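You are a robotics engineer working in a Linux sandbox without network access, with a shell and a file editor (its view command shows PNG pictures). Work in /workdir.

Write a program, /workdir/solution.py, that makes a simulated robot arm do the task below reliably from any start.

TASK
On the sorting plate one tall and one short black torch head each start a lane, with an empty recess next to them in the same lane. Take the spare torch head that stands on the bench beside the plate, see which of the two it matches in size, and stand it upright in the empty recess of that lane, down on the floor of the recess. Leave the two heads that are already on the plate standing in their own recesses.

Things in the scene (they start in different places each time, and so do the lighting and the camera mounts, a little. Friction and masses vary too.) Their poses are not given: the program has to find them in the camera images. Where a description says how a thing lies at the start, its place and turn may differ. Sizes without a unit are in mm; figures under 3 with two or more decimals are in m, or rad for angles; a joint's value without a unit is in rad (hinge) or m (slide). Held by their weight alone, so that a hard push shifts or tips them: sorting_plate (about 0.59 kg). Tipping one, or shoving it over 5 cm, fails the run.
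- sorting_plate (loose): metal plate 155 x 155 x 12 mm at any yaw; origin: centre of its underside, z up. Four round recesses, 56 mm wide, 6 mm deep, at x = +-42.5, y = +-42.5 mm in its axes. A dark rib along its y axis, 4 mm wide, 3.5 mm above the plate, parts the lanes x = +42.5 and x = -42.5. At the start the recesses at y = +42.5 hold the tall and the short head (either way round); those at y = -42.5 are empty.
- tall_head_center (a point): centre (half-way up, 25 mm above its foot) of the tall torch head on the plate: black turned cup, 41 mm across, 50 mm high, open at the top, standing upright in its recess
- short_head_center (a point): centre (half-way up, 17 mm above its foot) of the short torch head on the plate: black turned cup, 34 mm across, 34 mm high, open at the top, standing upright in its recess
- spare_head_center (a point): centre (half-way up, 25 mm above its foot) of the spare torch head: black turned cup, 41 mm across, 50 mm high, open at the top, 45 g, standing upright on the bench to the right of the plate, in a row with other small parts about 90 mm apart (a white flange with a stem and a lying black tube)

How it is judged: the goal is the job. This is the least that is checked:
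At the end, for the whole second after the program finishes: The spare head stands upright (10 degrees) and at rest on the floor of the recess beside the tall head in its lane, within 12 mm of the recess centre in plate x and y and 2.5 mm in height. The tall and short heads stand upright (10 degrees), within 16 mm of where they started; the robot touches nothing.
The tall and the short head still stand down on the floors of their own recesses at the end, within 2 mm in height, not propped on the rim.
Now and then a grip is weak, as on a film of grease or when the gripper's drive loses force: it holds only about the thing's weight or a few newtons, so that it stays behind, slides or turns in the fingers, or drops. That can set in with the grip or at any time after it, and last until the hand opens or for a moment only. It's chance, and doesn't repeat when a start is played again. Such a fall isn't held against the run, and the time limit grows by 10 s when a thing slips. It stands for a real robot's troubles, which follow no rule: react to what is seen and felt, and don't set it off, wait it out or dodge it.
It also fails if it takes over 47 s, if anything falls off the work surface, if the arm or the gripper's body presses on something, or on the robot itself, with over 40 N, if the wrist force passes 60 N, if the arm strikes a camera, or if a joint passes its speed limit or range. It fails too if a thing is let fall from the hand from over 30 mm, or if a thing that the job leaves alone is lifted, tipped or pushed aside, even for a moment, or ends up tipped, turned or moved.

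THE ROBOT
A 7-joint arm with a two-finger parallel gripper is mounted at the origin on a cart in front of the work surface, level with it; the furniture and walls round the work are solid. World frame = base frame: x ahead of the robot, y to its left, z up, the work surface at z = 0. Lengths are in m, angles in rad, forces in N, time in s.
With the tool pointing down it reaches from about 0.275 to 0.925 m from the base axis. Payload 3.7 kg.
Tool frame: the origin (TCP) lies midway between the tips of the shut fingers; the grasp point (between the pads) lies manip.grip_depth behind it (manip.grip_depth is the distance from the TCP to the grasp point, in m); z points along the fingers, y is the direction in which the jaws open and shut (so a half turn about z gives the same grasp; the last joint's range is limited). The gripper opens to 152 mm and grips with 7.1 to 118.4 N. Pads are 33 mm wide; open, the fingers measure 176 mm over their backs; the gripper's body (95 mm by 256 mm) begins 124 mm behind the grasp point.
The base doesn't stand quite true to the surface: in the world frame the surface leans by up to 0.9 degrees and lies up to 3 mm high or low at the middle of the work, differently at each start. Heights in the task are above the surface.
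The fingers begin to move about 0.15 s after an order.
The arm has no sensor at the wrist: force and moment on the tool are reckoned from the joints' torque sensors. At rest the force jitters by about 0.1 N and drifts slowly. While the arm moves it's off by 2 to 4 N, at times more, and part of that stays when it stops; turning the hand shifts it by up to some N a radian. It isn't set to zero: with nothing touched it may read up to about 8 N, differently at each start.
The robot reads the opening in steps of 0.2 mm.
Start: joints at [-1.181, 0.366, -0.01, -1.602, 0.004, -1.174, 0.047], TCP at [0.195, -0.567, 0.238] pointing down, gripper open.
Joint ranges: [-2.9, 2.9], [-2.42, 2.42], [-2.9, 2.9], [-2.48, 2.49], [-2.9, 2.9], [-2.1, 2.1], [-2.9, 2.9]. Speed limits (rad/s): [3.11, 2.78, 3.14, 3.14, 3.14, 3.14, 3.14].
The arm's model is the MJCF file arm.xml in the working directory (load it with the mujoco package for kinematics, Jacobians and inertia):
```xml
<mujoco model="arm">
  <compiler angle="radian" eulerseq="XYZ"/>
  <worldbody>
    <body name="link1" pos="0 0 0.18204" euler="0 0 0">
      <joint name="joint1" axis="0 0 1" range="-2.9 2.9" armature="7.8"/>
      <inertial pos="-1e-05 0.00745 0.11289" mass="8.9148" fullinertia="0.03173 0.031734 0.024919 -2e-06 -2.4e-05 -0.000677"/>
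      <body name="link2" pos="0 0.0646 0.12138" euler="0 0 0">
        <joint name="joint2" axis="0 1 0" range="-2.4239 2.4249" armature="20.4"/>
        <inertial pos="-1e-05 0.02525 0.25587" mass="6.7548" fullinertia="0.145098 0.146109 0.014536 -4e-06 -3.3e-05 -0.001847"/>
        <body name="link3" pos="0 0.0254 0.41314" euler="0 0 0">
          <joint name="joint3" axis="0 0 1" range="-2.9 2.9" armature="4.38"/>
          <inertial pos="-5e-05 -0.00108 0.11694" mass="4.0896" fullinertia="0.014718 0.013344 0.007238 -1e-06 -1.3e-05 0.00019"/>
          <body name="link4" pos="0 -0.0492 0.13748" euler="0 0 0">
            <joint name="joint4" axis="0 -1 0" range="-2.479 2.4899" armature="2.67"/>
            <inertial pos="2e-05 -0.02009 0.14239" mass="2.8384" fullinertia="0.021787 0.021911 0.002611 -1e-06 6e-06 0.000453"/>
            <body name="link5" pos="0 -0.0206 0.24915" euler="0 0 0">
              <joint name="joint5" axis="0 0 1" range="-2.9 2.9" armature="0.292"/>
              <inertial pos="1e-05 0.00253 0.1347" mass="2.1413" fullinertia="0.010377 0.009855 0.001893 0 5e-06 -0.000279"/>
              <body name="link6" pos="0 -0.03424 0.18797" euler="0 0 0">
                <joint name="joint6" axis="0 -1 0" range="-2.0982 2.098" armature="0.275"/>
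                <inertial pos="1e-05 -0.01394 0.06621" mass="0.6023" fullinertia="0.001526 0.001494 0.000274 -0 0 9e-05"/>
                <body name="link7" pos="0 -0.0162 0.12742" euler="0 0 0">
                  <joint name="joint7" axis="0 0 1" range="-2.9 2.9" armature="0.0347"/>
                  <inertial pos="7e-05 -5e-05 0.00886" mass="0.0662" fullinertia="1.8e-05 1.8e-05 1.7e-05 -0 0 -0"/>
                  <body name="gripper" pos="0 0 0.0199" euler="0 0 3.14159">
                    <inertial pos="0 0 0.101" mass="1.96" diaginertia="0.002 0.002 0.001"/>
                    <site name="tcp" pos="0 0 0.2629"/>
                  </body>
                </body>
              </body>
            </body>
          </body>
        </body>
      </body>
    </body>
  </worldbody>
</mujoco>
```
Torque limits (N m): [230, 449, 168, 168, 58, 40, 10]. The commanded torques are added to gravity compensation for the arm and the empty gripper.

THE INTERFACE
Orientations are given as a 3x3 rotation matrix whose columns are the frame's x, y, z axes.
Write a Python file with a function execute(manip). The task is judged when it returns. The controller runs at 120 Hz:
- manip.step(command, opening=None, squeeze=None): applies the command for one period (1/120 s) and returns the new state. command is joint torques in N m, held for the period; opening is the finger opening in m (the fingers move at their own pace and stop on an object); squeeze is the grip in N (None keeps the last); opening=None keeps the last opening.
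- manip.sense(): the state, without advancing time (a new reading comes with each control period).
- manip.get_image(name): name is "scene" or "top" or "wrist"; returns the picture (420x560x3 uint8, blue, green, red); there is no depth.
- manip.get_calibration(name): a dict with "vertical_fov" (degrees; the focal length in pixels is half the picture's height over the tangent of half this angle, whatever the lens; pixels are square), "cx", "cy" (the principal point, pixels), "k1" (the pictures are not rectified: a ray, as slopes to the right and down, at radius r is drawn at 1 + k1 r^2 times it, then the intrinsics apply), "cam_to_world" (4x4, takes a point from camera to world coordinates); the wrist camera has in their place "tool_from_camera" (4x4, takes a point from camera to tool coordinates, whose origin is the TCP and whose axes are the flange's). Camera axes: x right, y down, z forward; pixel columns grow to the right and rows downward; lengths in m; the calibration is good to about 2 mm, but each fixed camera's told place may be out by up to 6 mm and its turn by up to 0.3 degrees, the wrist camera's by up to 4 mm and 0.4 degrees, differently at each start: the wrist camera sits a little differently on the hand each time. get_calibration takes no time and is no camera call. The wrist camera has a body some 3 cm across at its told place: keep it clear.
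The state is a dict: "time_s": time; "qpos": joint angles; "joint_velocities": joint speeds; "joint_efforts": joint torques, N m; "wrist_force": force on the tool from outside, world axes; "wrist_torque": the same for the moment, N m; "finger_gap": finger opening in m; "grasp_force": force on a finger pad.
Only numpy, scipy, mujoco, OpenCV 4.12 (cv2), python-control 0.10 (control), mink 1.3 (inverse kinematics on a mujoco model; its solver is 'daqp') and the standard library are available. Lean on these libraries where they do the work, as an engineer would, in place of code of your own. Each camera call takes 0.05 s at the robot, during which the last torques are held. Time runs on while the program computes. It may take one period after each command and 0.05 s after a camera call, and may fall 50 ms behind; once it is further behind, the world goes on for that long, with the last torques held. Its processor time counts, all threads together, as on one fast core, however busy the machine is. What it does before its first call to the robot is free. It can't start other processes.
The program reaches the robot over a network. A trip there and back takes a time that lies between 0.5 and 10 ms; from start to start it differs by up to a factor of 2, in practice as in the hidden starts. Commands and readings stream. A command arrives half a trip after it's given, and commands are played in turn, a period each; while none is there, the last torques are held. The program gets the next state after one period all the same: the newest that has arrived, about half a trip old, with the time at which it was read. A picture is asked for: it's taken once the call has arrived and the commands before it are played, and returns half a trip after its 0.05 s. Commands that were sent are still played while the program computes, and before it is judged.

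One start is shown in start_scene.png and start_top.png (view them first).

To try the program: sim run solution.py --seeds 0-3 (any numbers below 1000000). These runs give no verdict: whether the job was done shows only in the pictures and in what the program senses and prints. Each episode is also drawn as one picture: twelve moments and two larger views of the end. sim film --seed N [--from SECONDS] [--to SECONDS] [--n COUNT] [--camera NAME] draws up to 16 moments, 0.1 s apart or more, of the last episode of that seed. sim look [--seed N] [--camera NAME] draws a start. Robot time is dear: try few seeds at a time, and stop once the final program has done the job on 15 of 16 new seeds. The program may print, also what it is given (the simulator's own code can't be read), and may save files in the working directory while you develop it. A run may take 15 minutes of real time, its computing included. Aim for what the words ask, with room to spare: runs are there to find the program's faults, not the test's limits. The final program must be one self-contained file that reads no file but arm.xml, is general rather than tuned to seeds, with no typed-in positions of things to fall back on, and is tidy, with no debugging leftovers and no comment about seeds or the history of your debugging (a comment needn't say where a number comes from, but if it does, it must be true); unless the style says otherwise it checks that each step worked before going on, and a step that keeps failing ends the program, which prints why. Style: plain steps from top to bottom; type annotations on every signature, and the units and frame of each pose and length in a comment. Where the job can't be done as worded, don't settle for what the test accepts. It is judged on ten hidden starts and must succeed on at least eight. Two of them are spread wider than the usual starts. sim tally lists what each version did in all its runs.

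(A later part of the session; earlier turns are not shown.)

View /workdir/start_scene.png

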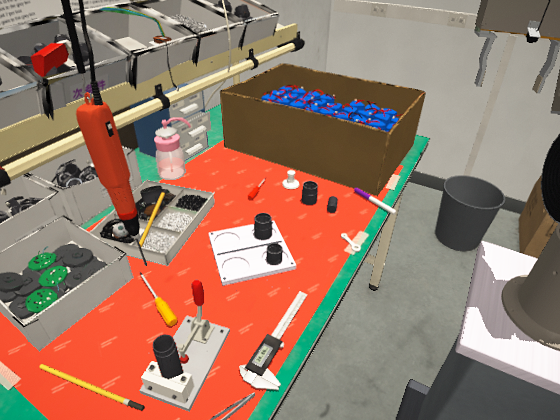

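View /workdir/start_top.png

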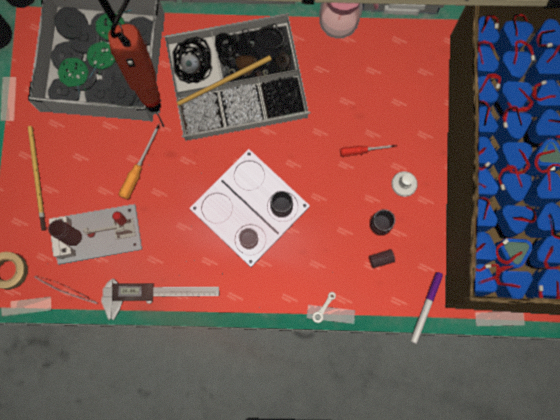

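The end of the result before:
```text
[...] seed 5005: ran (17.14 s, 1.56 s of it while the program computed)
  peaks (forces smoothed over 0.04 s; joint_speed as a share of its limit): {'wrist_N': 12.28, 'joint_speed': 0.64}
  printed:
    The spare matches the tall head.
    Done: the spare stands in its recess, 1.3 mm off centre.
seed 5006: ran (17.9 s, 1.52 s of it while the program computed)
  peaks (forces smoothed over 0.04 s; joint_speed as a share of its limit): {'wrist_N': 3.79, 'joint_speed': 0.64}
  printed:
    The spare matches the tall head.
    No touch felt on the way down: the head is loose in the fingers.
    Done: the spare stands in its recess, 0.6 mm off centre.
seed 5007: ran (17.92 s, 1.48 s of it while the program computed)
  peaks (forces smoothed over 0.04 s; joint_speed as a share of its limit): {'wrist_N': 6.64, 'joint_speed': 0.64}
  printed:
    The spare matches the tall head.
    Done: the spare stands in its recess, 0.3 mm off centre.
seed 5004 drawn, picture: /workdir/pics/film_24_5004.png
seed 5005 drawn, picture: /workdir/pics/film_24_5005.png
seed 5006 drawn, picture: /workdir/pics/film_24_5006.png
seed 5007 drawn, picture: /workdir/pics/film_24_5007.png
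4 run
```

```bash
cd /workdir; sim run solution.py --seeds 5008-5011; sim run solution.py --seeds 5012-5015; python3 -c "
import cv2,glob,numpy as np
for k,n in ((5000,'m'),(5008,'m2')):
    I=[cv2.putText(cv2.resize(cv2.imread(glob.glob(f'pics/film_*_{s}.png')[0])[675:],None,fx=.75,fy=.75,interpolation=cv2.INTER_AREA),str(s),(10,300),0,1,(0,255,0),2) for s in range(k,k+8)]
    cv2.imwrite(n+'.png',np.vstack([np.hstack(I[i:i+2]) for i in range(0,8,2)]))"
```

View /workdir/m.png

View /workdir/m2.png

```text
seed 5008: ran (35.59 s, 2.25 s of it while the program computed)
  peaks (forces smoothed over 0.04 s; joint_speed as a share of its limit): {'wrist_N': 9.84, 'joint_speed': 0.64}
  printed:
    The spare matches the tall head.
    The head slipped: setting it down to grip it afresh.
    No touch felt on the way down: the head is loose in the fingers.
    Done: the spare stands in its recess, 0.7 mm off centre.
seed 5009: ran (18.05 s, 1.52 s of it while the program computed)
  peaks (forces smoothed over 0.04 s; joint_speed as a share of its limit): {'wrist_N': 9.81, 'joint_speed': 0.64}
  printed:
    The spare matches the tall head.
    Done: the spare stands in its recess, 0.7 mm off centre.
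seed 5010: ran (37.31 s, 2.22 s of it while the program computed)
  peaks (forces smoothed over 0.04 s; joint_speed as a share of its limit): {'wrist_N': 9.34, 'joint_speed': 0.64}
  printed:
    The spare matches the tall head.
    The head slipped: setting it down to grip it afresh.
    No touch felt on the way down: the head is loose in the fingers.
    Done: the spare stands in its recess, 0.7 mm off centre.
seed 5011: ran (18.03 s, 1.54 s of it while the program computed)
  peaks (forces smoothed over 0.04 s; joint_speed as a share of its limit): {'wrist_N': 8.63, 'joint_speed': 0.64}
  printed:
    The spare matches the tall head.
    Done: the spare stands in its recess, 0.8 mm off centre.
seed 5008 drawn, picture: /workdir/pics/film_28_5008.png
seed 5009 drawn, picture: /workdir/pics/film_28_5009.png
seed 5010 drawn, picture: /workdir/pics/film_28_5010.png
seed 5011 drawn, picture: /workdir/pics/film_28_5011.png
4 run
seed 5012: ran (18.42 s, 1.52 s of it while the program computed)
  peaks (forces smoothed over 0.04 s; joint_speed as a share of its limit): {'wrist_N': 15.15, 'joint_speed': 0.64}
  printed:
    The spare matches the tall head.
    Done: the spare stands in its recess, 1.3 mm off centre.
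seed 5013: ran (17.53 s, 1.46 s of it while the program computed)
  peaks (forces smoothed over 0.04 s; joint_speed as a share of its limit): {'wrist_N': 10.58, 'joint_speed': 0.64}
  printed:
    The spare matches the tall head.
    Done: the spare stands in its recess, 1.0 mm off centre.
seed 5014: ran (17.31 s, 1.49 s of it while the program computed)
  peaks (forces smoothed over 0.04 s; joint_speed as a share of its limit): {'wrist_N': 9.91, 'joint_speed': 0.64}
  printed:
    The spare matches the tall head.
    Done: the spare stands in its recess, 0.7 mm off centre.
seed 5015: ran (16.82 s, 1.55 s of it while the program computed)
  peaks (forces smoothed over 0.04 s; joint_speed as a share of its limit): {'wrist_N': 11.08, 'joint_speed': 0.64}
  printed:
    The spare matches the tall head.
    Done: the spare stands in its recess, 1.1 mm off centre.
seed 5012 drawn, picture: /workdir/pics/film_32_5012.png
seed 5013 drawn, picture: /workdir/pics/film_32_5013.png
seed 5014 drawn, picture: /workdir/pics/film_32_5014.png
seed 5015 drawn, picture: /workdir/pics/film_32_5015.png
4 run
```

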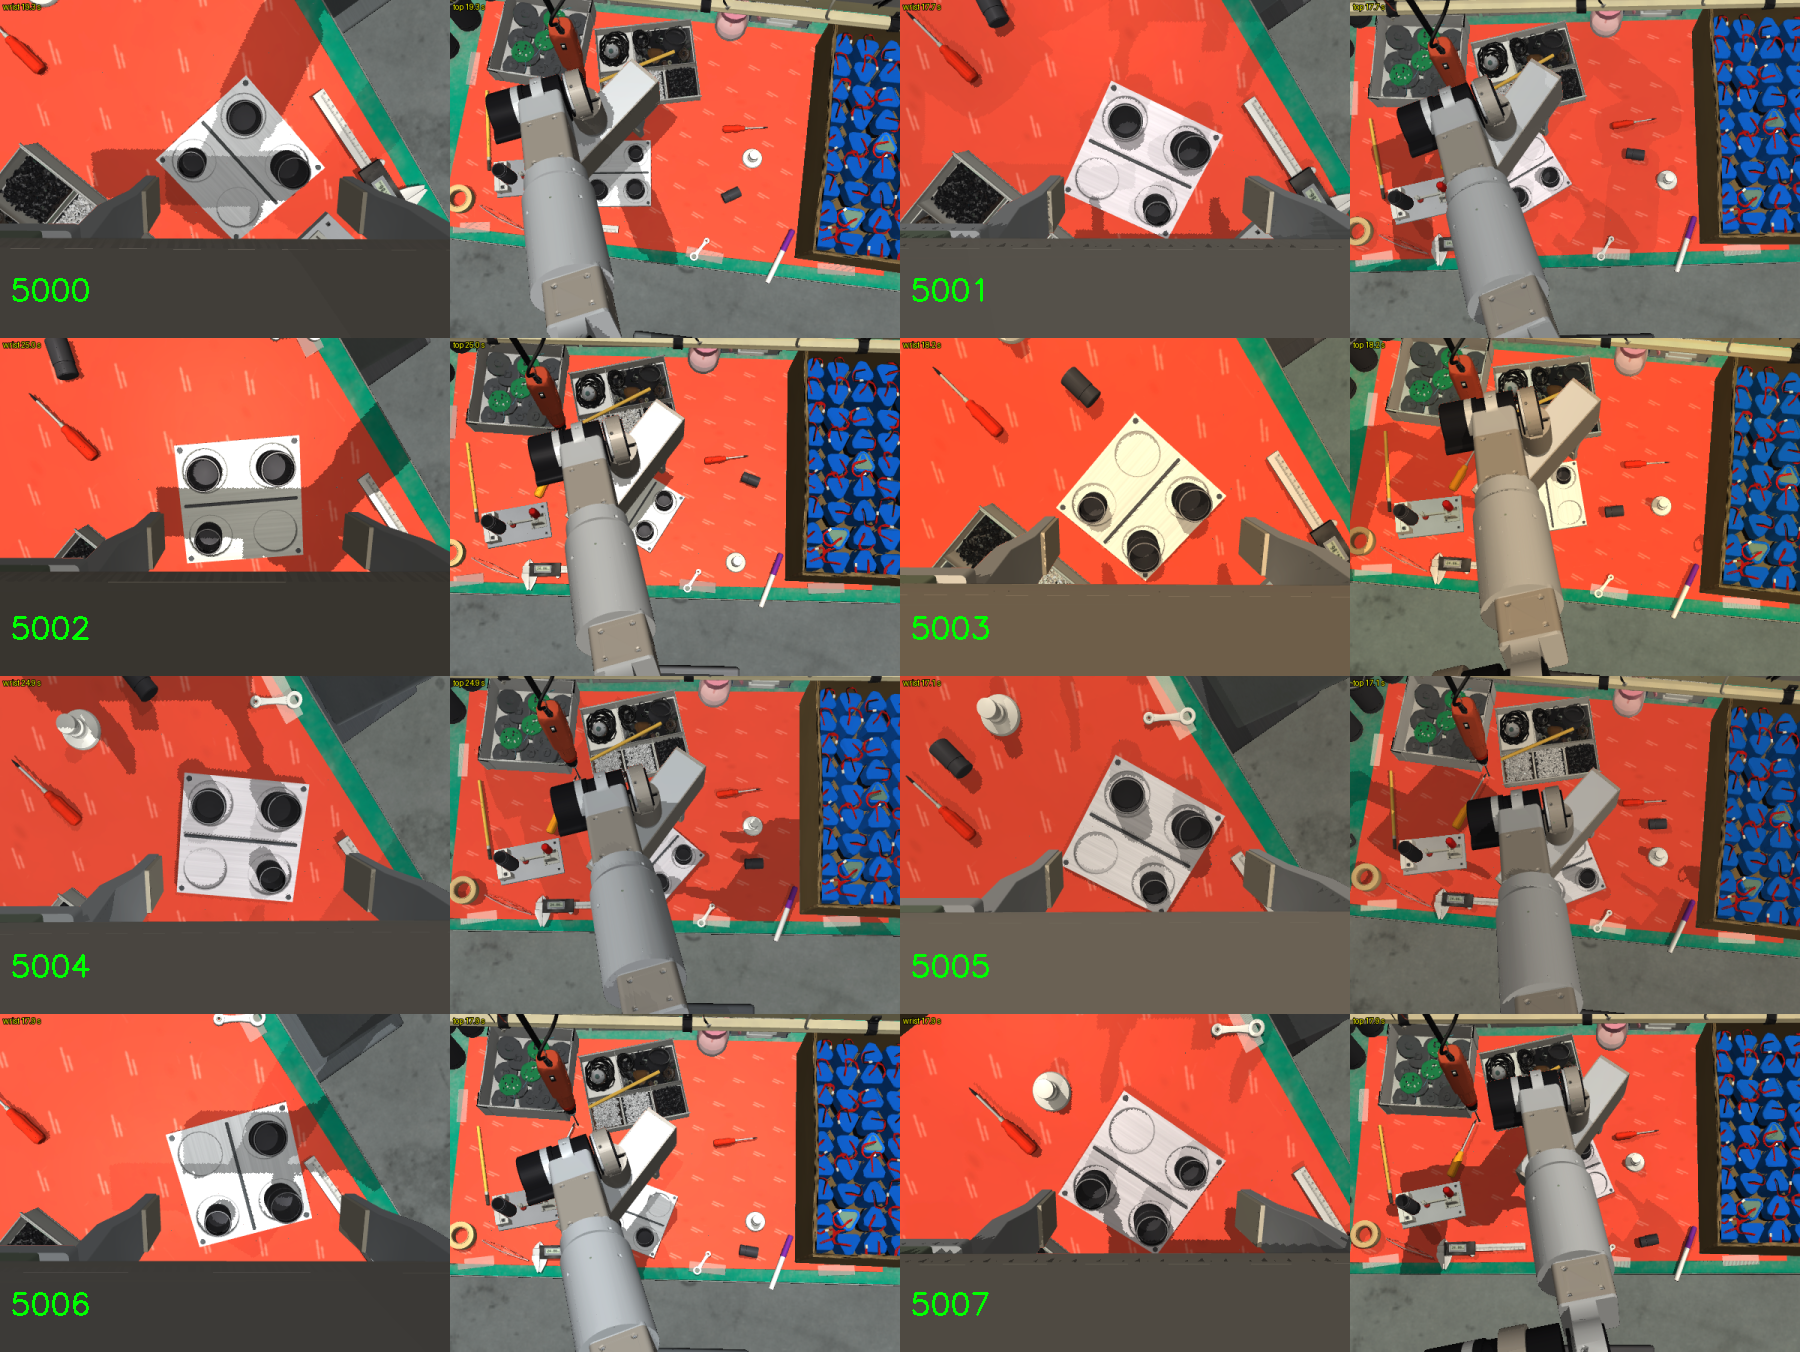

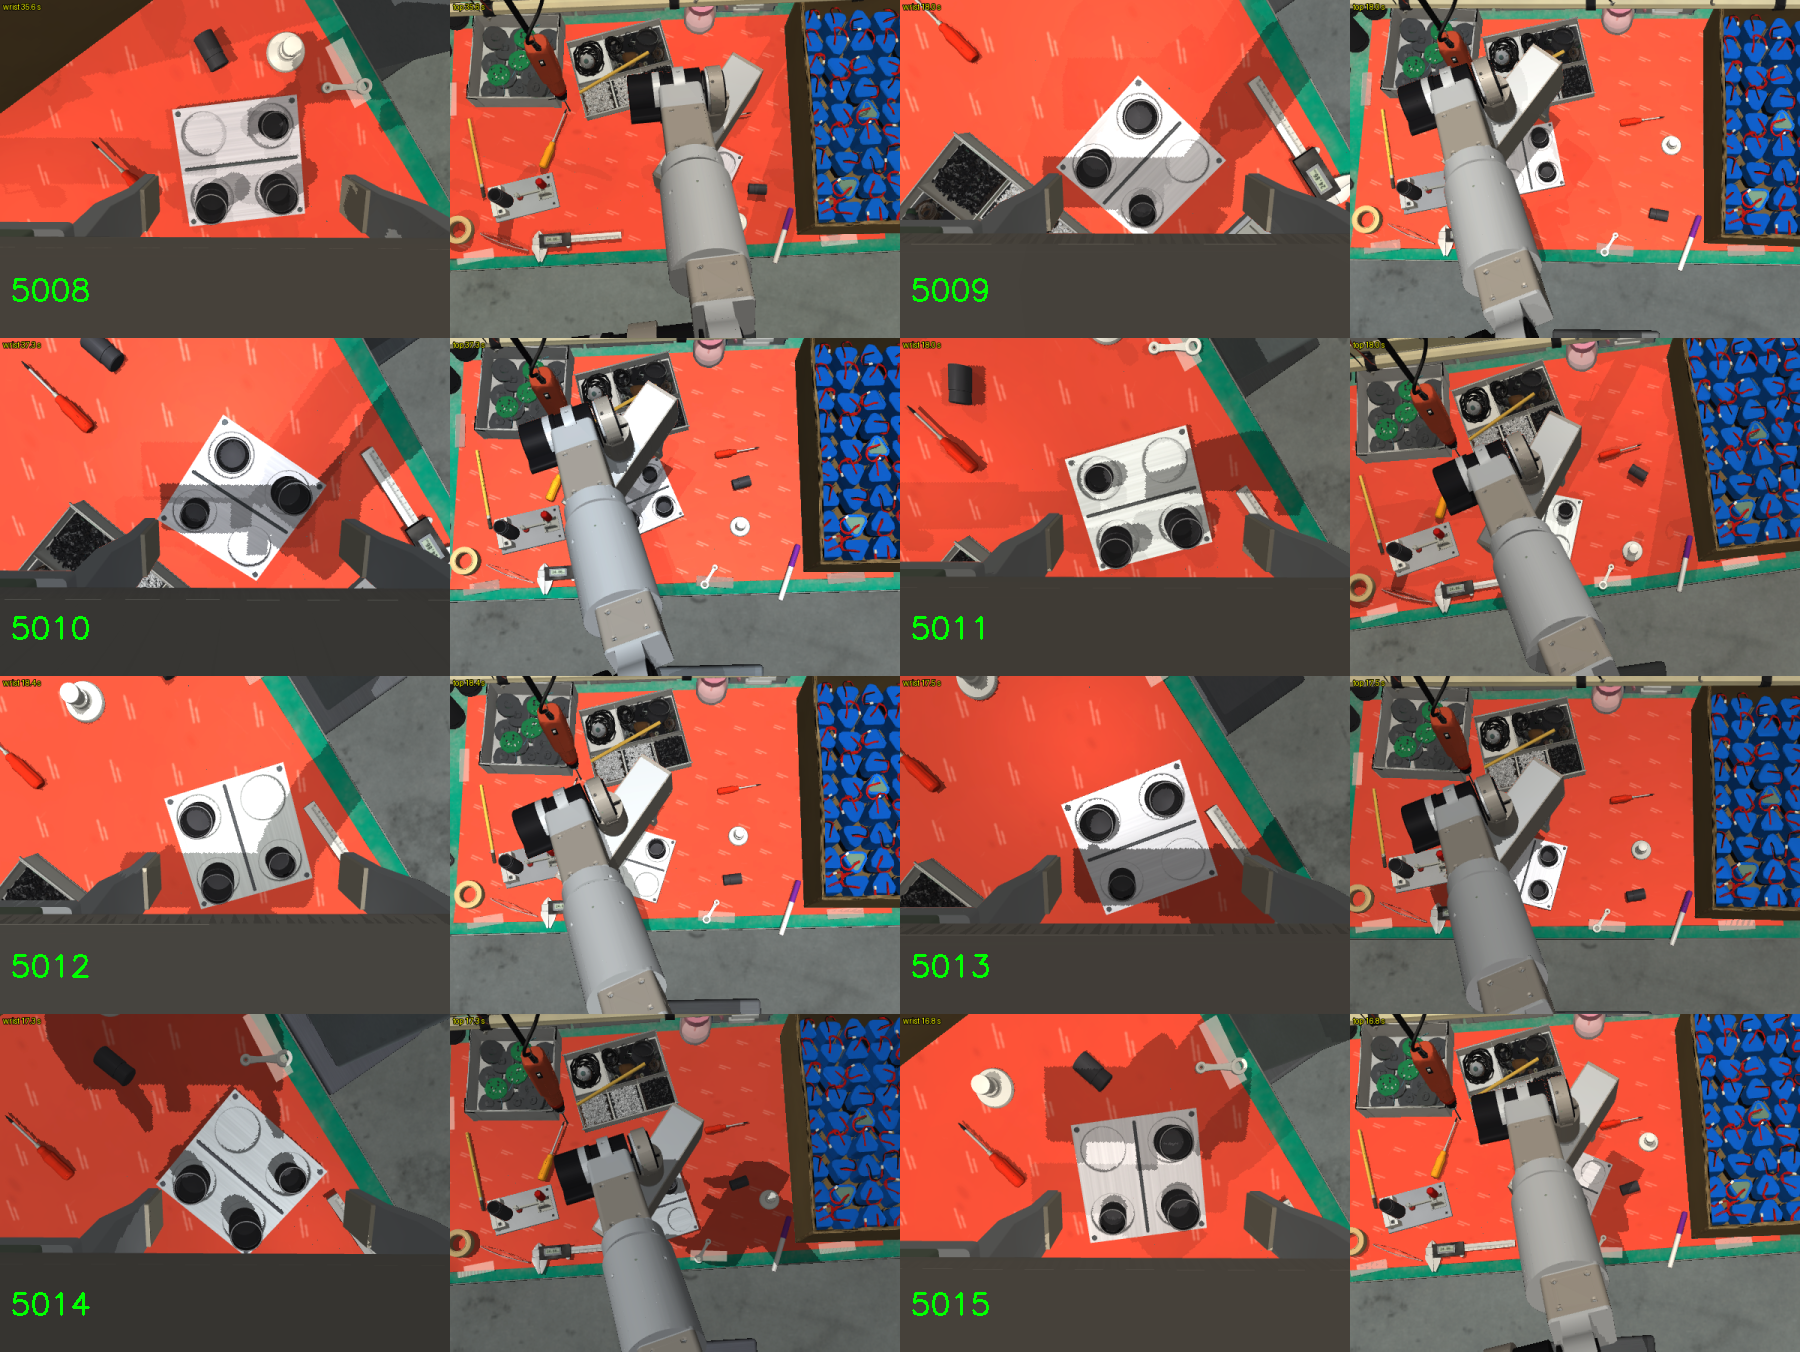

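```bash
cd /workdir; sim film --seed 5008 --from 5 --to 32 --n 16 --camera wrist; sim film --seed 5010 --from 5 --to 33 --n 16 --camera wrist; python3 -c "
import cv2,glob,numpy as np
cv2.imwrite('pics/long_runs.png',np.vstack([cv2.imread(glob.glob(f'pics/part_*_{s}.png')[0]) for s in (5008,5010)]))"; sim tally; mkdir -p dev; mv t?.py probe*.py plot*.py geo.py ed.py inj.py wrap.py dev.py m*.png data dev/; rm -rf __pycache__; grep -n -i "seed\|debug" solution.py; ls
```

View /workdir/pics/long_runs.png

```text
picture: /workdir/pics/part_1_5008.png
picture: /workdir/pics/part_2_5010.png
version 1, probe.py: 1 runs, on seeds 3; peak wrist force 0 N, highest fall 0 mm, largest shift of a thing to be left alone 0 mm
version 2, probe2.py: 2 runs, on seeds 2,6; peak wrist force 3 N, highest fall 0 mm, largest shift of a thing to be left alone 0 mm
version 3, dev.py: 2 runs, on seeds 100,124; peak wrist force 32 N, highest fall 0 mm, largest shift of a thing to be left alone 0 mm
version 4, dev.py: 5 runs, on seeds 10-13,155; peak wrist force 17 N, highest fall 0 mm, largest shift of a thing to be left alone 0 mm
version 5, dev.py: 1 runs, on seeds 105; peak wrist force 9 N, highest fall 3 mm, largest shift of a thing to be left alone 0 mm
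version 6, dev.py: 1 runs, on seeds 110; peak wrist force 7 N, highest fall 7 mm, largest shift of a thing to be left alone 0 mm
version 7, dev.py: 1 runs, on seeds 106; peak wrist force 9 N, highest fall 10 mm, largest shift of a thing to be left alone 0 mm
version 8, dev.py: 1 runs, on seeds 128; peak wrist force 45 N, highest fall 12 mm, largest shift of a thing to be left alone 0 mm
version 9, dev.py: 1 runs, on seeds 137; peak wrist force 9 N, highest fall 15 mm, largest shift of a thing to be left alone 0 mm
version 10, dev.py: 1 runs, on seeds 109; peak wrist force 8 N, highest fall 0 mm, largest shift of a thing to be left alone 0 mm
version 11, solution.py as it stands: 16 runs, on seeds 5000-5015; peak wrist force 15 N, highest fall 0 mm, largest shift of a thing to be left alone 0 mm
arm.xml
dev
pics
solution.py
start_scene.png
start_top.png
```

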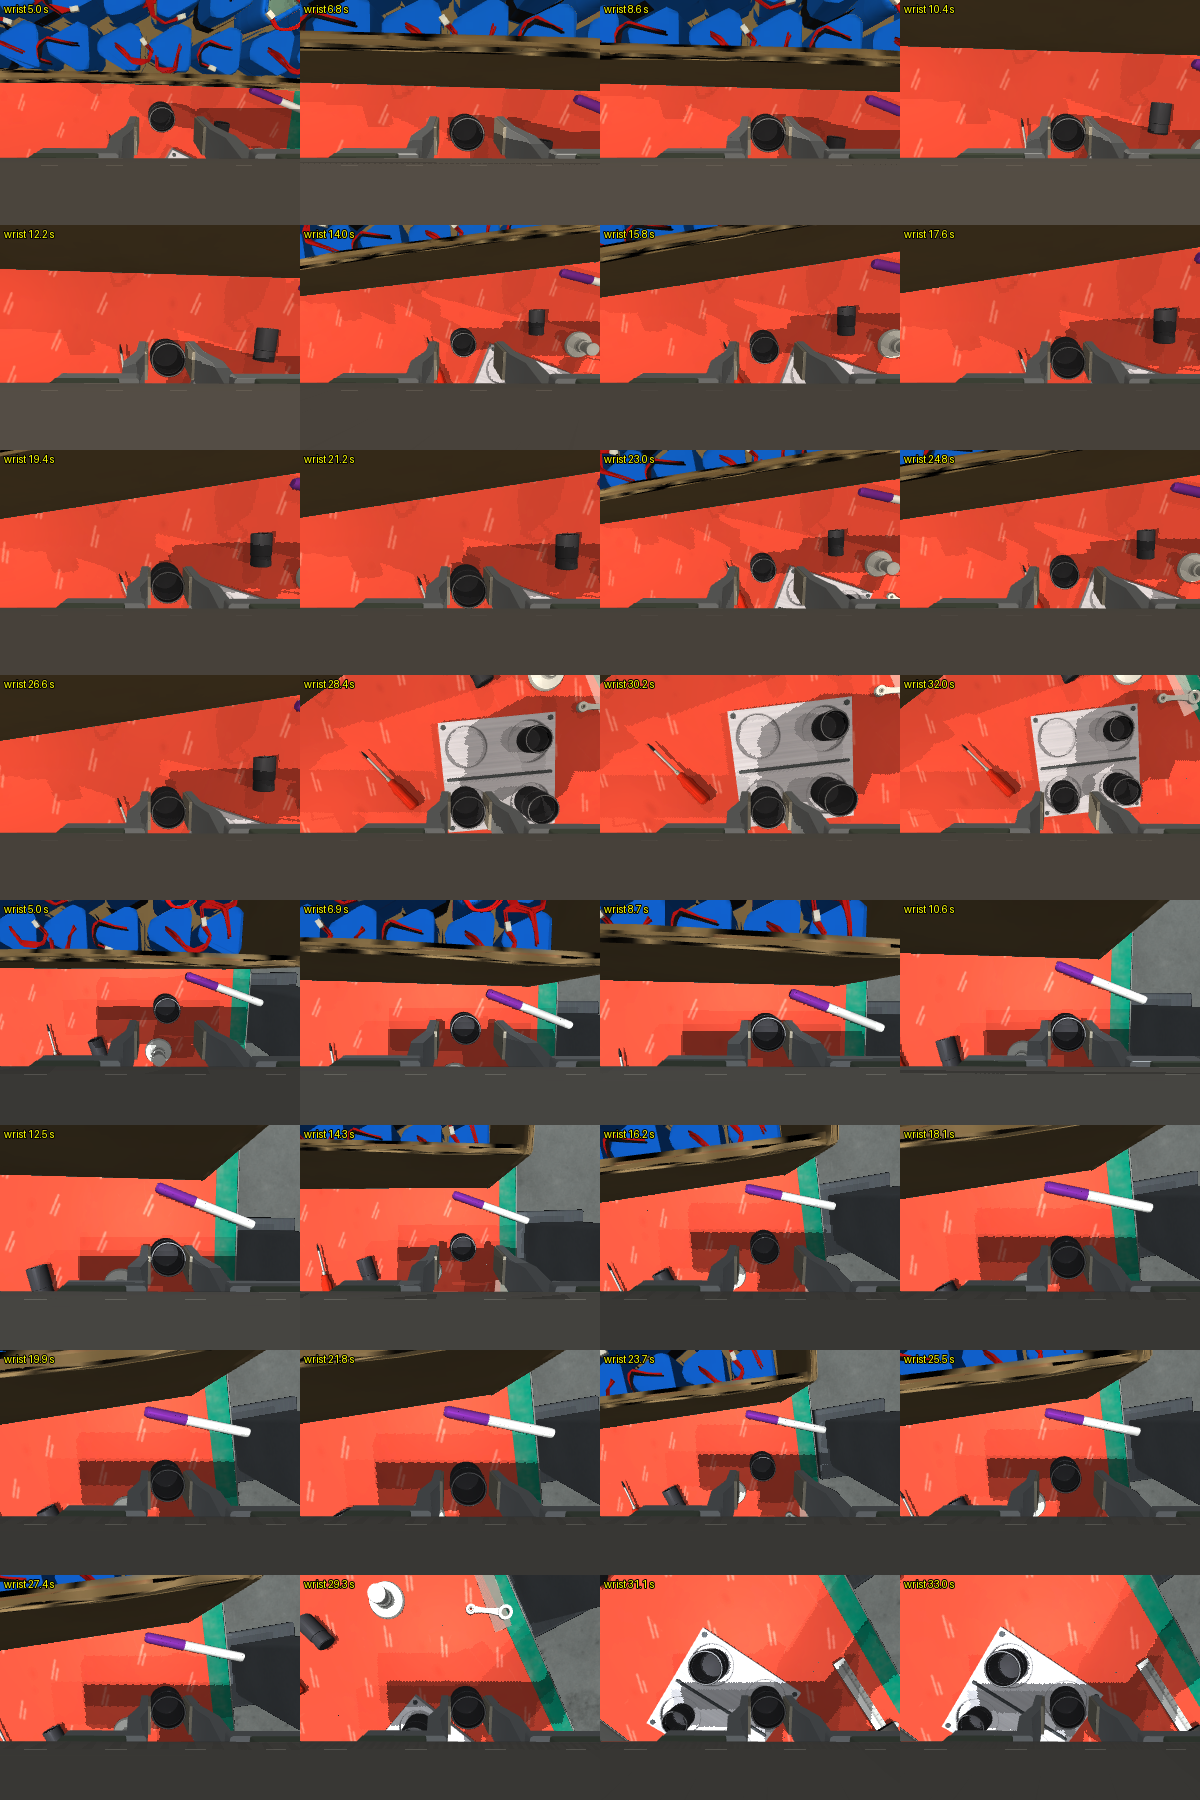

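```bash
cd /workdir; python3 -c "
import pickle,numpy as np
S,L=pickle.load(open('dev/data/r_67310.pkl','rb'))
T=[l for l in L if np.linalg.norm(l[0]['wrist_force'])>14];print(T[0][0]['time_s'],T[-1][0]['time_s'])
for l in [l for l in L if 19.45<l[0]['time_s']<20.9][::4]: print(l[0]['time_s'],l[0]['wrist_force'].round(1),round(l[0]['finger_gap'],4),round(l[0]['grasp_force'],1),l[2][:3].round(4))"
```

```text
19.7333 19.925
19.4583 [ 2.4 -0.1 -1. ] 0.0393 25.0 [0.5752 0.0452 0.0466]
19.5417 [ 3.  -0.  -1.9] 0.0401 0.4 [0.5752 0.0585 0.0466]
19.575 [ 2.6  0.4 -0. ] 0.0406 0.0 [0.5752 0.0638 0.0466]
19.6083 [2.4 0.1 0.9] 0.0406 0.0 [0.5753 0.069  0.0466]
19.6917 [ 3.2  4.7 -0.7] 0.0382 4.7 [0.576  0.0819 0.0466]
19.725 [3.  0.5 0.6] 0.0365 28.3 [0.5763 0.0852 0.0466]
19.7583 [-6.2  0.5 34.7] 0.0347 31.8 [0.5764 0.0868 0.0466]
19.7917 [-3.4 -6.9 43.6] 0.0336 34.3 [0.5764 0.0868 0.0466]
19.825 [-0.5 -6.2 44.3] 0.0332 33.3 [0.5764 0.0868 0.0466]
19.8583 [ 0.2 -8.5 43.2] 0.033 32.8 [0.5764 0.0868 0.0466]
19.8917 [ 0.6 -8.1 43.2] 0.0328 32.5 [0.5764 0.0868 0.0466]
19.925 [-0.8 -1.1 20.8] 0.0336 15.8 [0.5764 0.0868 0.0466]
19.9583 [ 2.   0.2 -2.3] 0.0378 0.0 [0.5764 0.0868 0.0466]
19.9917 [ 2.3 -1.6 -0.6] 0.0434 0.1 [0.5764 0.0868 0.0466]
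20.025 [ 2.5  0.7 -0.9] 0.0471 0.0 [0.5764 0.0868 0.0466]
20.0583 [ 1.  -0.5 -2. ] 0.0488 0.0 [0.5764 0.0868 0.0466]
20.0917 [ 3.   1.4 -0.6] 0.0499 0.0 [0.5764 0.0868 0.0466]
20.125 [ 0.9  0.  -1.6] 0.0503 0.0 [0.5764 0.0868 0.0466]
20.1583 [ 2.3  1.2 -1.1] 0.0506 0.0 [0.5764 0.0868 0.0466]
20.1917 [ 1.4  0.5 -1.8] 0.0506 0.0 [0.5764 0.0868 0.0466]
20.225 [ 1.7  1.1 -1.4] 0.0506 0.0 [0.5764 0.0868 0.0466]
20.2583 [ 1.8  0.8 -1.7] 0.0508 0.0 [0.5764 0.0868 0.0466]
20.2917 [ 1.7  1.1 -1.7] 0.0508 0.0 [0.5764 0.0868 0.0467]
20.325 [ 1.7  0.7 -1.7] 0.0508 0.0 [0.5764 0.0868 0.0468]
20.3583 [ 1.5  0.9 -1.7] 0.0508 0.0 [0.5764 0.0868 0.0472]
20.3917 [-0.2  0.5 -3.4] 0.0508 0.0 [0.5764 0.0868 0.0478]
20.425 [ 1.6  0.5 -2.8] 0.0508 0.0 [0.5764 0.0868 0.0489]
20.4583 [ 1.6  0.3 -1. ] 0.0508 0.0 [0.5764 0.0868 0.0505]
20.4917 [ 1.3  0.4 -2.5] 0.0508 0.0 [0.5764 0.0868 0.0525]
20.525 [ 1.3 -0.1 -1.2] 0.0508 0.0 [0.5764 0.0868 0.055 ]
20.5583 [ 1.5  0.8 -0.9] 0.0508 0.0 [0.5764 0.0868 0.0581]
20.5917 [ 3.   0.3 -0.9] 0.0508 0.0 [0.5764 0.0868 0.0615]
20.625 [ 2.2 -0.5 -1.4] 0.0508 0.0 [0.5764 0.0868 0.0653]
20.6583 [ 2.9  0.3 -0.6] 0.0508 0.0 [0.5764 0.0868 0.0694]
20.6917 [ 1.6  0.6 -0.8] 0.0508 0.0 [0.5764 0.0868 0.0737]
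20.725 [ 1.   0.1 -1.5] 0.0508 0.0 [0.5764 0.0868 0.078 ]
20.7583 [ 2.3 -0.6 -1.5] 0.0508 0.0 [0.5764 0.0868 0.0822]
20.7917 [1.3 1.6 0.1] 0.0508 0.0 [0.5764 0.0868 0.0863]
20.825 [ 2.   0.  -0.2] 0.0508 0.0 [0.5764 0.0868 0.0901]
20.8583 [ 2.7  1.1 -0.6] 0.0508 0.0 [0.5764 0.0868 0.0936]
20.8917 [ 2.  -0.4  0.9] 0.0508 0.0 [0.5764 0.0868 0.0966]
```

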